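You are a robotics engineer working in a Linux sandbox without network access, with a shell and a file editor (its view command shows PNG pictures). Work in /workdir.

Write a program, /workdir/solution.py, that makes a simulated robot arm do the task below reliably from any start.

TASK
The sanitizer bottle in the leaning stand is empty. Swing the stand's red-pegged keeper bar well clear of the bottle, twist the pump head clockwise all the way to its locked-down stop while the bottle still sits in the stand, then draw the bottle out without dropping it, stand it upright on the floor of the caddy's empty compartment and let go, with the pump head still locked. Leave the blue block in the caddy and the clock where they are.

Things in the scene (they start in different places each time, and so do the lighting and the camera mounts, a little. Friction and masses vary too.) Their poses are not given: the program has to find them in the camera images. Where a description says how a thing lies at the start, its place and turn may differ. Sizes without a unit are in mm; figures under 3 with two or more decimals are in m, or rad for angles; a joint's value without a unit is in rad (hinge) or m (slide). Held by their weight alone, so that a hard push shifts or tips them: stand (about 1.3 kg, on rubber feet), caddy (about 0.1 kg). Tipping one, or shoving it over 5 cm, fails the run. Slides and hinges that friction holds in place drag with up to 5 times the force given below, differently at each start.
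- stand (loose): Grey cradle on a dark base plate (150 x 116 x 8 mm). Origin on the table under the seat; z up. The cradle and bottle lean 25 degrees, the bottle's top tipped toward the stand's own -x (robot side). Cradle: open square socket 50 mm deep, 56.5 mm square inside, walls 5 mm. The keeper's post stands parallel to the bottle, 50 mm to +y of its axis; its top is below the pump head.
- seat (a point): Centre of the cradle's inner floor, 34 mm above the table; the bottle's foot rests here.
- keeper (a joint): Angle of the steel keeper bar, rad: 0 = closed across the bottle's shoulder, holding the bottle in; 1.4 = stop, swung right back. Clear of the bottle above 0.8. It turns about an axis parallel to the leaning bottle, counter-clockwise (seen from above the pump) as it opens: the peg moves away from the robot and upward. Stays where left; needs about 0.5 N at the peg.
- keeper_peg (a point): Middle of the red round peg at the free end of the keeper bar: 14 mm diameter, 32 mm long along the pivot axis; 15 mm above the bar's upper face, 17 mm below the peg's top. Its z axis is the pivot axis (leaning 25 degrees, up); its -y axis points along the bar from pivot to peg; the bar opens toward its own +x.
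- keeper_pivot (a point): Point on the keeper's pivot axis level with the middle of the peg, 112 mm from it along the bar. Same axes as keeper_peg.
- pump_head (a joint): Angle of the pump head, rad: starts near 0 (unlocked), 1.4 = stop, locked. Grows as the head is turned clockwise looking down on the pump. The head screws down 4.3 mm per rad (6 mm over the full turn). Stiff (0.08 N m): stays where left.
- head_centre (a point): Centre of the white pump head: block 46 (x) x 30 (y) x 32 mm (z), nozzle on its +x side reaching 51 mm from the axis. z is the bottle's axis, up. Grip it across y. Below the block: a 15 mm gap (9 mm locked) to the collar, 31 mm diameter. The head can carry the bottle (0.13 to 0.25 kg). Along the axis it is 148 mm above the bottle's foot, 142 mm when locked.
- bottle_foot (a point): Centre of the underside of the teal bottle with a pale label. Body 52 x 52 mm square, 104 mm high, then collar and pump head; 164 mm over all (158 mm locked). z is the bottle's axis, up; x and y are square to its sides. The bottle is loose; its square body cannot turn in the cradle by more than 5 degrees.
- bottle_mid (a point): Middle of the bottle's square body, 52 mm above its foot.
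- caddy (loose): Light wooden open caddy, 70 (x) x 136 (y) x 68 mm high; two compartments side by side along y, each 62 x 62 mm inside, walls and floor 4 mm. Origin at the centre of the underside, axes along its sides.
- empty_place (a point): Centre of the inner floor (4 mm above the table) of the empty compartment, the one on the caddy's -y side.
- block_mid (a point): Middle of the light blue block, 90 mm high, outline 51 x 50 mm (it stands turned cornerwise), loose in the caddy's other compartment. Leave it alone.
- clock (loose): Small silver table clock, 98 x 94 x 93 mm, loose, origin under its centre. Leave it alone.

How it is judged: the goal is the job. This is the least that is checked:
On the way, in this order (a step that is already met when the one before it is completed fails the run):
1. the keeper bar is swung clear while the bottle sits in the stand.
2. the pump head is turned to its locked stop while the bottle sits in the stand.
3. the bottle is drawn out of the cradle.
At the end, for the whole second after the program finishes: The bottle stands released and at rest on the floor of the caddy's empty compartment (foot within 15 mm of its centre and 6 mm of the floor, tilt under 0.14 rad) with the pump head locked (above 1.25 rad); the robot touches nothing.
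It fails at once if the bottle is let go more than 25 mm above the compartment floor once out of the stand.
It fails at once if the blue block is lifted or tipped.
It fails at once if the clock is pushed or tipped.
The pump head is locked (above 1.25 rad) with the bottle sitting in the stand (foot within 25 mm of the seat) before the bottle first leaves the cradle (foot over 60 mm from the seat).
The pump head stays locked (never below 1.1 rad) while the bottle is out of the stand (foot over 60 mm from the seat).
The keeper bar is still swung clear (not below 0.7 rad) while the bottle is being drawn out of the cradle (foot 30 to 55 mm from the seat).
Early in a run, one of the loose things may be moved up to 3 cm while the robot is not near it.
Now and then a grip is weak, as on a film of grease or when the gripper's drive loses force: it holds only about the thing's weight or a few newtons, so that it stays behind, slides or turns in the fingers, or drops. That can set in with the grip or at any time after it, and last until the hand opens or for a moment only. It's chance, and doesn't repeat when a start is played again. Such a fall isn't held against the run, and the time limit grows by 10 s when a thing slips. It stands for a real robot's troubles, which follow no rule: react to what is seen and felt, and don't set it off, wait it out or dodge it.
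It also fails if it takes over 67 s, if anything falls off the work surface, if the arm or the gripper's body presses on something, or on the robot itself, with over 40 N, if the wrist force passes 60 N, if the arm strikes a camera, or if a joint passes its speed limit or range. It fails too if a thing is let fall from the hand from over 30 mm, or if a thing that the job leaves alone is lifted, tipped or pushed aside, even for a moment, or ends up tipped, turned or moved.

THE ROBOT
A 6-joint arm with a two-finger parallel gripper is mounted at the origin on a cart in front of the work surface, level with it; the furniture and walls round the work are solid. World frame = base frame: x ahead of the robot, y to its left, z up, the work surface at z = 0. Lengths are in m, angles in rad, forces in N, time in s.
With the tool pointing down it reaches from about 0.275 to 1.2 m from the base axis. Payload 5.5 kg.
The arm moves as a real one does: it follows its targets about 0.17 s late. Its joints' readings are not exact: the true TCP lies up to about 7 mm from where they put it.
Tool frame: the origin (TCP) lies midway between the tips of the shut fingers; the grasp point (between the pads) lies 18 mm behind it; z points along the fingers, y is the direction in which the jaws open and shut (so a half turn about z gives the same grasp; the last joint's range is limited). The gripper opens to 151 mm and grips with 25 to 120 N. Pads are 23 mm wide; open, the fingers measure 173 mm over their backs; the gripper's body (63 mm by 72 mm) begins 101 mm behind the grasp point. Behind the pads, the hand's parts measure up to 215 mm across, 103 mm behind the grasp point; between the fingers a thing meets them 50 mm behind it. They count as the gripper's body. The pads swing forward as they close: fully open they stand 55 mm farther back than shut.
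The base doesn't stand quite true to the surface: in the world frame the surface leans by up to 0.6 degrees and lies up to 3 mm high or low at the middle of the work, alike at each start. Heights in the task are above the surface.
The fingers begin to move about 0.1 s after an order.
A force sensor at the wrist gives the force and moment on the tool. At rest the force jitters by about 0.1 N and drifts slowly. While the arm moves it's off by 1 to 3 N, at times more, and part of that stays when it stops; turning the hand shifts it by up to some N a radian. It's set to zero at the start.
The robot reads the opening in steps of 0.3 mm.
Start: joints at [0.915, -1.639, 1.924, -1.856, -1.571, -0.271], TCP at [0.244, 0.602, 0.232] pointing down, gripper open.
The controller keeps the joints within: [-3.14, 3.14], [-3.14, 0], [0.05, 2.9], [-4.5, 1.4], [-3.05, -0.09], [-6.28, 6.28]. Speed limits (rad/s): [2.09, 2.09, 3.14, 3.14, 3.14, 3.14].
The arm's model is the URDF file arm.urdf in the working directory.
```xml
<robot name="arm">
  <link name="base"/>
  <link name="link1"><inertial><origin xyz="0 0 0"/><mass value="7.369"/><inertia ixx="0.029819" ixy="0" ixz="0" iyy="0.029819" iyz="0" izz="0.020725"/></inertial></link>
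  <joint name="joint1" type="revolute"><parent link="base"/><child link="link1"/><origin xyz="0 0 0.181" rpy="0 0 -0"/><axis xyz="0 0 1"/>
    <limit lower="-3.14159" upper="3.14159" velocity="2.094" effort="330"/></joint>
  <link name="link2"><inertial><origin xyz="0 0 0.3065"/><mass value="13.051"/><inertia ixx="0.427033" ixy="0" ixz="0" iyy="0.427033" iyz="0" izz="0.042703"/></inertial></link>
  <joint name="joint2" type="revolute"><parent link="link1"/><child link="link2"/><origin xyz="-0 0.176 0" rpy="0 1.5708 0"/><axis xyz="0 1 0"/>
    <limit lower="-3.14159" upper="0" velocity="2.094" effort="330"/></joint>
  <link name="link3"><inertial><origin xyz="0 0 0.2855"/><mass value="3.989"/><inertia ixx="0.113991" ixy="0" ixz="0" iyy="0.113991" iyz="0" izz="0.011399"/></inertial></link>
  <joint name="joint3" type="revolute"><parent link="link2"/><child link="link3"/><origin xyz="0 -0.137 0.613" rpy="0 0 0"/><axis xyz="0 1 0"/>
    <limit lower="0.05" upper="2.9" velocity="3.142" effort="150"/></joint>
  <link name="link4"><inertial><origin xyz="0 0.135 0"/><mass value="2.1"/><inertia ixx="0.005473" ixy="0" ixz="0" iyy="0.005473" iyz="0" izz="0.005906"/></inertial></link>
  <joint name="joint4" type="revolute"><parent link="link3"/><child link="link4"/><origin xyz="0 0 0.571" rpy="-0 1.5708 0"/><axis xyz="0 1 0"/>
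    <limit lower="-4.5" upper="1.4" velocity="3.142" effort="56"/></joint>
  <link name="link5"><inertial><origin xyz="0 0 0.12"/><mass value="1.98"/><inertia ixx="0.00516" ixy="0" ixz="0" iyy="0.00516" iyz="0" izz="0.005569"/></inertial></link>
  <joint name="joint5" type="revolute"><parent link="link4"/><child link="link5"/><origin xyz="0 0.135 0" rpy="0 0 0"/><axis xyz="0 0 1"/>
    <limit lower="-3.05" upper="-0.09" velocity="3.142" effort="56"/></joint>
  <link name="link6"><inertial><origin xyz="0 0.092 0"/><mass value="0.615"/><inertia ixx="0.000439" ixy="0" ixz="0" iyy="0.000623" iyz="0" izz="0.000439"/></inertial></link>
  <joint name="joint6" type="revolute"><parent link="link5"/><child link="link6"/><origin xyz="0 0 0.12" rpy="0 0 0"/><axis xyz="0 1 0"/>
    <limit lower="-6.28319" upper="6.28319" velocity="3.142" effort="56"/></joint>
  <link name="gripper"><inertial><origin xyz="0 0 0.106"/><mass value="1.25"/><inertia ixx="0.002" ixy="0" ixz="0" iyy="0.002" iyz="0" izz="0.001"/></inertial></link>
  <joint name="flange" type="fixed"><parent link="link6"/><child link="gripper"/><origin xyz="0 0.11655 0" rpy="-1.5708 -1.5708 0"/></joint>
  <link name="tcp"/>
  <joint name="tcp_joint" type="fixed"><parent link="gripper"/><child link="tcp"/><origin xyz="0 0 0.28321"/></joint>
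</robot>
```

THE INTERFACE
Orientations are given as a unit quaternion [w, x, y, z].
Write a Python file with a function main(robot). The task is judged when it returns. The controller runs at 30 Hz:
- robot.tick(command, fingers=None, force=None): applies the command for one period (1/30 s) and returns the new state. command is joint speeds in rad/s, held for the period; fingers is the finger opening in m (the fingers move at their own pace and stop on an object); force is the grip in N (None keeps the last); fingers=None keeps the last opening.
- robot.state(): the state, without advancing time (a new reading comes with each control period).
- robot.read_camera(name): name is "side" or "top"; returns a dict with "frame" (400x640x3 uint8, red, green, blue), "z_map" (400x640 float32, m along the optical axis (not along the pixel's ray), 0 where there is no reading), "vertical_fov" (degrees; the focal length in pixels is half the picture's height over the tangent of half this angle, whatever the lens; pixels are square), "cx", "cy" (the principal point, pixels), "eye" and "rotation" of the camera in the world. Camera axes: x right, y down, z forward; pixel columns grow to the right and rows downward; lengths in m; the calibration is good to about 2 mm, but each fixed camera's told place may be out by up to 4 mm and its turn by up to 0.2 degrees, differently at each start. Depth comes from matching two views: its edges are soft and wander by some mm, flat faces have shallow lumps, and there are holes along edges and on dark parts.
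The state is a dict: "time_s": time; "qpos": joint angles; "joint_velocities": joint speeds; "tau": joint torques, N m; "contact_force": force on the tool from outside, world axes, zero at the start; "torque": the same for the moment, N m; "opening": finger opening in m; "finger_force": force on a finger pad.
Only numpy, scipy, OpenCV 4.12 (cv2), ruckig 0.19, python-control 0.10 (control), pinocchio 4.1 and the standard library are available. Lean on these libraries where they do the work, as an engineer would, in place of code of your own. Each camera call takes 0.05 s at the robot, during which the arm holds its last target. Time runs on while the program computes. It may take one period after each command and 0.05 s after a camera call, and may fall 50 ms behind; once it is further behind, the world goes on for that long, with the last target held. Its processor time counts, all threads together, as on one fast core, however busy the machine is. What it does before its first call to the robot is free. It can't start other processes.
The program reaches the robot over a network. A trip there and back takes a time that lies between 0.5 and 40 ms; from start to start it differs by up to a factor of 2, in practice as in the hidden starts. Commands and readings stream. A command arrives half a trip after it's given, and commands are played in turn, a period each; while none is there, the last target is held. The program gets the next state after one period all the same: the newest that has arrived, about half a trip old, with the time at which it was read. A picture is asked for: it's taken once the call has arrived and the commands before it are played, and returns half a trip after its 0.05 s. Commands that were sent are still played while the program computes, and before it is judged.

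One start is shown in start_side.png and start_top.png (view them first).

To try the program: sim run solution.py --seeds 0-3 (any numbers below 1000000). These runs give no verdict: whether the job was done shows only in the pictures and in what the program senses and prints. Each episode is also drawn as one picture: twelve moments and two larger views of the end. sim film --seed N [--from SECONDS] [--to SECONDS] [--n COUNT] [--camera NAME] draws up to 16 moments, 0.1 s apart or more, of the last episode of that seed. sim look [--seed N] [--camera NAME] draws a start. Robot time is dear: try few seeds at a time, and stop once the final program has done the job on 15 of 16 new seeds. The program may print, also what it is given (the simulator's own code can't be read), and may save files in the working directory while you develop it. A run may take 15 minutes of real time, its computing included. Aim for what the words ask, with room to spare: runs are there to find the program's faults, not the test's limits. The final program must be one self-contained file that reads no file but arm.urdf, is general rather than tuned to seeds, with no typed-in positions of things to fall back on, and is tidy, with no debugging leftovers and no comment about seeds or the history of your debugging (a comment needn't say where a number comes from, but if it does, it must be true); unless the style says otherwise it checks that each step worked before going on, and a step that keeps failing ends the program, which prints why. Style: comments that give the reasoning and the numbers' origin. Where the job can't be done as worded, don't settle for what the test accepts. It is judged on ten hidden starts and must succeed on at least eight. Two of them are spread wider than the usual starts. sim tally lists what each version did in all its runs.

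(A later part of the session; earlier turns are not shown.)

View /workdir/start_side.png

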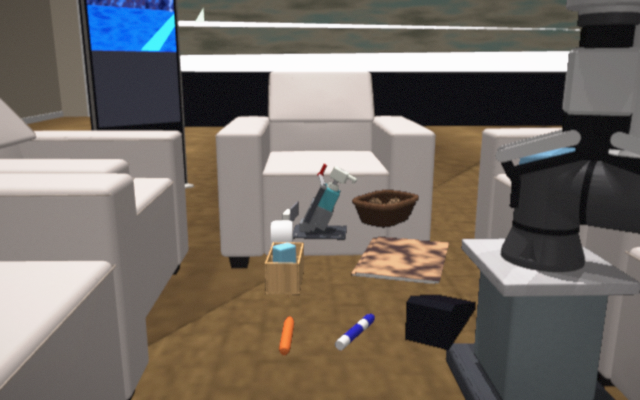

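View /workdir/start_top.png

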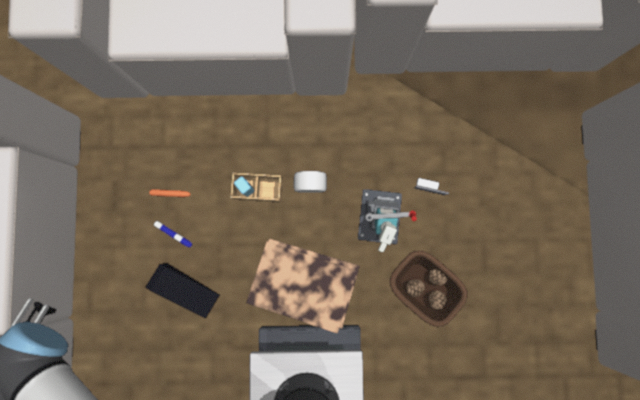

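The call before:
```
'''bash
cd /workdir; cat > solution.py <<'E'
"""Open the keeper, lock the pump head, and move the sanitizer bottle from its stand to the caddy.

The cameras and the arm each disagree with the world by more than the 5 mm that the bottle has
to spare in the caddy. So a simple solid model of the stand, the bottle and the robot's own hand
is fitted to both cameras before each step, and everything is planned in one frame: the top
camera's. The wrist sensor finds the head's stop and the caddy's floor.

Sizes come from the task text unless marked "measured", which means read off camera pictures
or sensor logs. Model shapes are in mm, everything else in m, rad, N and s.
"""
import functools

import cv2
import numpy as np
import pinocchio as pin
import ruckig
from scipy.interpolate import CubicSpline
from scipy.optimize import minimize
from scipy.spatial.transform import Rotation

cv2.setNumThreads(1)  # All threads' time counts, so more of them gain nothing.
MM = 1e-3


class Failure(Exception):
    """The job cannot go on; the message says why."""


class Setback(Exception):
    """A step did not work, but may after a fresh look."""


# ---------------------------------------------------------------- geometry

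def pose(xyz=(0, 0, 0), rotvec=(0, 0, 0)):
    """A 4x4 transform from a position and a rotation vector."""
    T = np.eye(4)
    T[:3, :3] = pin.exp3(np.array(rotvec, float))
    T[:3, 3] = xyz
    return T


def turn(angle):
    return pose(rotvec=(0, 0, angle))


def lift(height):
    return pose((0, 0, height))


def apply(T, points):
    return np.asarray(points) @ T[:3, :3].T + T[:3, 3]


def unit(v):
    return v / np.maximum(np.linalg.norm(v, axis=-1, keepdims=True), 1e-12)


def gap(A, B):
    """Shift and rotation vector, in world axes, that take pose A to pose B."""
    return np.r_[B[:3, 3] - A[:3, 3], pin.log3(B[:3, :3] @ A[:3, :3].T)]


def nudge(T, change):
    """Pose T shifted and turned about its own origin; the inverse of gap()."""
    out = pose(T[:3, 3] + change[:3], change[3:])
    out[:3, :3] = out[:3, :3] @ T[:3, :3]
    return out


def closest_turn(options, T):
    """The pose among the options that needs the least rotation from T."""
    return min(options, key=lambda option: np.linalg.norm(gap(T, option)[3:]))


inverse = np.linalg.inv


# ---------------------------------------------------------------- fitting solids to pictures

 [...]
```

View /workdir/dev/f.png

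View /workdir/dev/z.png

```text
0 {'stand': ([ 609.7, -227. ,   -2.7,  433.6]), 'keeper': ([40.1]), 'head': ([153.8]), 'bottle': ([ -0. ,  -0.2,  -0.1,  -1.3, -16.7, -20.3]), 'side': ([ 0.9, -2.4,  4.1])} True [601.2 204.2   0.  -64.3] 0.17 0.11
1 {'stand': ([ 617.6,  116.5,   -1. , -326.2]), 'keeper': ([94.1]), 'head': ([29.7]), 'bottle': ([ -0.2,   0.1,  -0. ,  -0.5,  -8.6, -11. ]), 'side': ([-3.8,  2. , -3.3])} True [ 639.2 -196.5   -0.5  156.4] 0.16 0.08
2 {'stand': ([ 529.2,  190.7,    1. , -177.4]), 'keeper': ([44.4]), 'head': ([115.1]), 'bottle': ([ -0.1,   0.2,  -0. ,  -0.7, -11.3,   8.6]), 'side': ([ 0.5,  3.5, -4. ])} True [ 545.7 -266.8   -0.2 -312. ] 0.16 0.09
3 {'stand': ([ 620.8, -103.5,   -0.8,  119.1]), 'keeper': ([65.1]), 'head': ([15.6]), 'bottle': ([ -0.2,  -0.6,  -0.1,   0.5, -14.7,   3.2]), 'side': ([-1.7,  1.6,  4. ])} True [ 659.7  132.9   -0.8 -237.2] 0.16 0.08
4 {'stand': ([ 624. ,  174.9,   -5.6, -212.4]), 'keeper': ([129.1]), 'head': ([165.5]), 'bottle': ([ -0.4,  -0.2,  -0. ,  -4.9,  -7.2, -11. ]), 'side': ([ 4.6, -2.3,  2.7])} True [ 607.9 -146.9   -3.5 -236.5] 0.17 0.08
5 {'stand': ([ 553.2, -147. ,   -3.2,  300.8]), 'keeper': ([15.5]), 'head': ([128.7]), 'bottle': ([-0.2,  0. ,  0. ,  3.8, -9.9, -7.9]), 'side': ([ 1. , -0.1,  3.8])} True [ 649.5  191.6   -3.4 -320.3] 0.16 0.08
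6 {'stand': ([ 624. ,  118.3,    4.9, -207. ]), 'keeper': ([95.2]), 'head': ([147.5]), 'bottle': ([-0.4, -0. , -0.1,  0.3, -8.5, -7.5]), 'side': ([-2.2,  6.5, -3.8])} True [ 597.8 -215.8    3.5 -113.1] 0.15 0.09
7 {'stand': ([594.1, -67.2,  -3.1, 118. ]), 'keeper': ([194.6]), 'head': ([80.9]), 'bottle': ([ -0.2,  -0.1,  -0. ,  -1.5, -11.3,   3.6]), 'side': ([-1. , -0.1,  3.2])} True [567.6 112.5  -2.  225.8] 0.15 0.08
8 {'stand': ([ 641.5,   79.1,   -0.7, -236.1]), 'keeper': ([134.]), 'head': ([201.5]), 'bottle': ([ -0.4,   0.2,   0. ,  -3.2, -10. , -16. ]), 'side': ([-0.5, -6.2,  3.9])} True [ 656.6 -122.2   -2.   -93.4] 0.15 0.08
9 {'stand': ([ 570.9, -103.1,   -0.2,   18.5]), 'keeper': ([149.1]), 'head': ([60.7]), 'bottle': ([ -0.3,   0.3,  -0.1,  -3.7, -12.8,  -0.2]), 'side': ([-0.7, -4.4, -8.3])} True [636.4 122.3   0.7 287.2] 0.15 0.08
10 {'stand': ([ 631.6,  114.8,   -0.4, -402.8]), 'keeper': ([180.9]), 'head': ([83.2]), 'bottle': ([ -0.2,   0.1,  -0. ,   1.1,  -7.4, -13.2]), 'side': ([-0.3, -1.9, -2.3])} True [ 518.8 -251.9   -3.7  237. ] 0.17 0.07
11 {'stand': ([ 536.8,  193.2,   -1.5, -393.4]), 'keeper': ([115.1]), 'head': ([230.3]), 'bottle': ([-0.2,  0.3,  0.1, -2.6, -8.2, -6.5]), 'side': ([11.3,  0.9,  4.7])} True [ 647.   -66.    -1.1 -260.9] 0.15 0.08
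1 {'stand': ([ 529.4,  191.1,    1.3, -175.2]), 'keeper': ([39.9]), 'head': ([120.3]), 'bottle': ([ -0.1,   0.5,  -0.1,   1.9, -12.1,  15.3]), 'hand': ([ 2. ,  3.6, -4.6,  6. ,  3.3,  3. ]), 'side': ([ 0.5,  2.5, -4.6])} 0.23 [np.float32(0.66), np.float32(0.69)]
4 {'stand': ([ 529.6,  190.9,    1.6, -172.3]), 'keeper': ([1291.1]), 'head': ([124.8]), 'bottle': ([ -0.2,   0.7,  -0.1,   1.7, -14.7,   6. ]), 'hand': ([ 1.5,  3.3, -4.7,  5.3,  3.7,  2.6]), 'side': ([ 0.3,  3.1, -4.6])} 0.2 [np.float32(0.65), np.float32(0.68)]
5 {'stand': ([ 529.2,  191. ,    1.6, -172.6]), 'keeper': ([1292.8]), 'head': ([117.8]), 'bottle': ([ -0.2,   0.6,  -0.2,   2.6, -14.2,   1.9]), 'hand': ([ 0.7,  3.2, -4.2,  4.7,  4.5,  2.6]), 'side': ([ 0.7,  3.5, -4.7])} 0.19 [np.float32(0.67), np.float32(0.74)]
8 {'stand': ([ 529.3,  191.1,    1.7, -176.1]), 'keeper': ([1290.8]), 'head': ([1406.2]), 'bottle': ([ 0.5,  0.1,  0.4,  0.7, 18.9,  2.1]), 'hand': ([ 1. ,  2.9, -3.9,  4.2,  5.1,  2.2]), 'side': ([ 0.2,  2.8, -4.9])} 0.15 [np.float32(0.63), np.float32(0.68)]
1 {'stand': ([ 620.7, -103.6,   -0.8,  119.8]), 'keeper': ([67.3]), 'head': ([16.4]), 'bottle': ([ -0.4,  -0.7,  -0.1,  -0.3, -13.7,   4.1]), 'hand': ([-0.3, -1.6, -2.7,  2.1,  2. ,  0.9]), 'side': ([-1.5,  2. ,  4.5])} 0.21 [np.float32(0.77), np.float32(0.66)]
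4 {'stand': ([ 620.6, -103.3,   -1. ,  115.5]), 'keeper': ([1264.4]), 'head': ([12.8]), 'bottle': ([ -0.4,  -1. ,  -0.1,  -0.5, -13.7,   6.6]), 'hand': ([-1.1, -0.8, -2. ,  3.5,  2.3,  1.5]), 'side': ([-1.2,  2.3,  4.1])} 0.17 [np.float32(0.73), np.float32(0.61)]
5 {'stand': ([ 620.5, -103.4,   -1.2,  115.9]), 'keeper': ([1265.3]), 'head': ([7.4]), 'bottle': ([ -0.5,  -0.7,  -0.1,  -1.6, -13.5,   0.7]), 'hand': ([-1.7, -0.5, -1.5,  4.1,  1.9,  1.6]), 'side': ([-0.9,  2.4,  4. ])} 0.16 [np.float32(0.74), np.float32(0.67)]
8 {'stand': ([ 620.6, -103.2,   -1.1,  112. ]), 'keeper': ([1263.5]), 'head': ([1402.9]), 'bottle': ([-1. , -0. , -0.2, -0.2, -7.3,  1.5]), 'hand': ([-1.1, -1. , -1.8,  3.8,  1.6,  1.2]), 'side': ([-1.,  2.,  4.])} 0.11 [np.float32(0.73), np.float32(0.67)]
```

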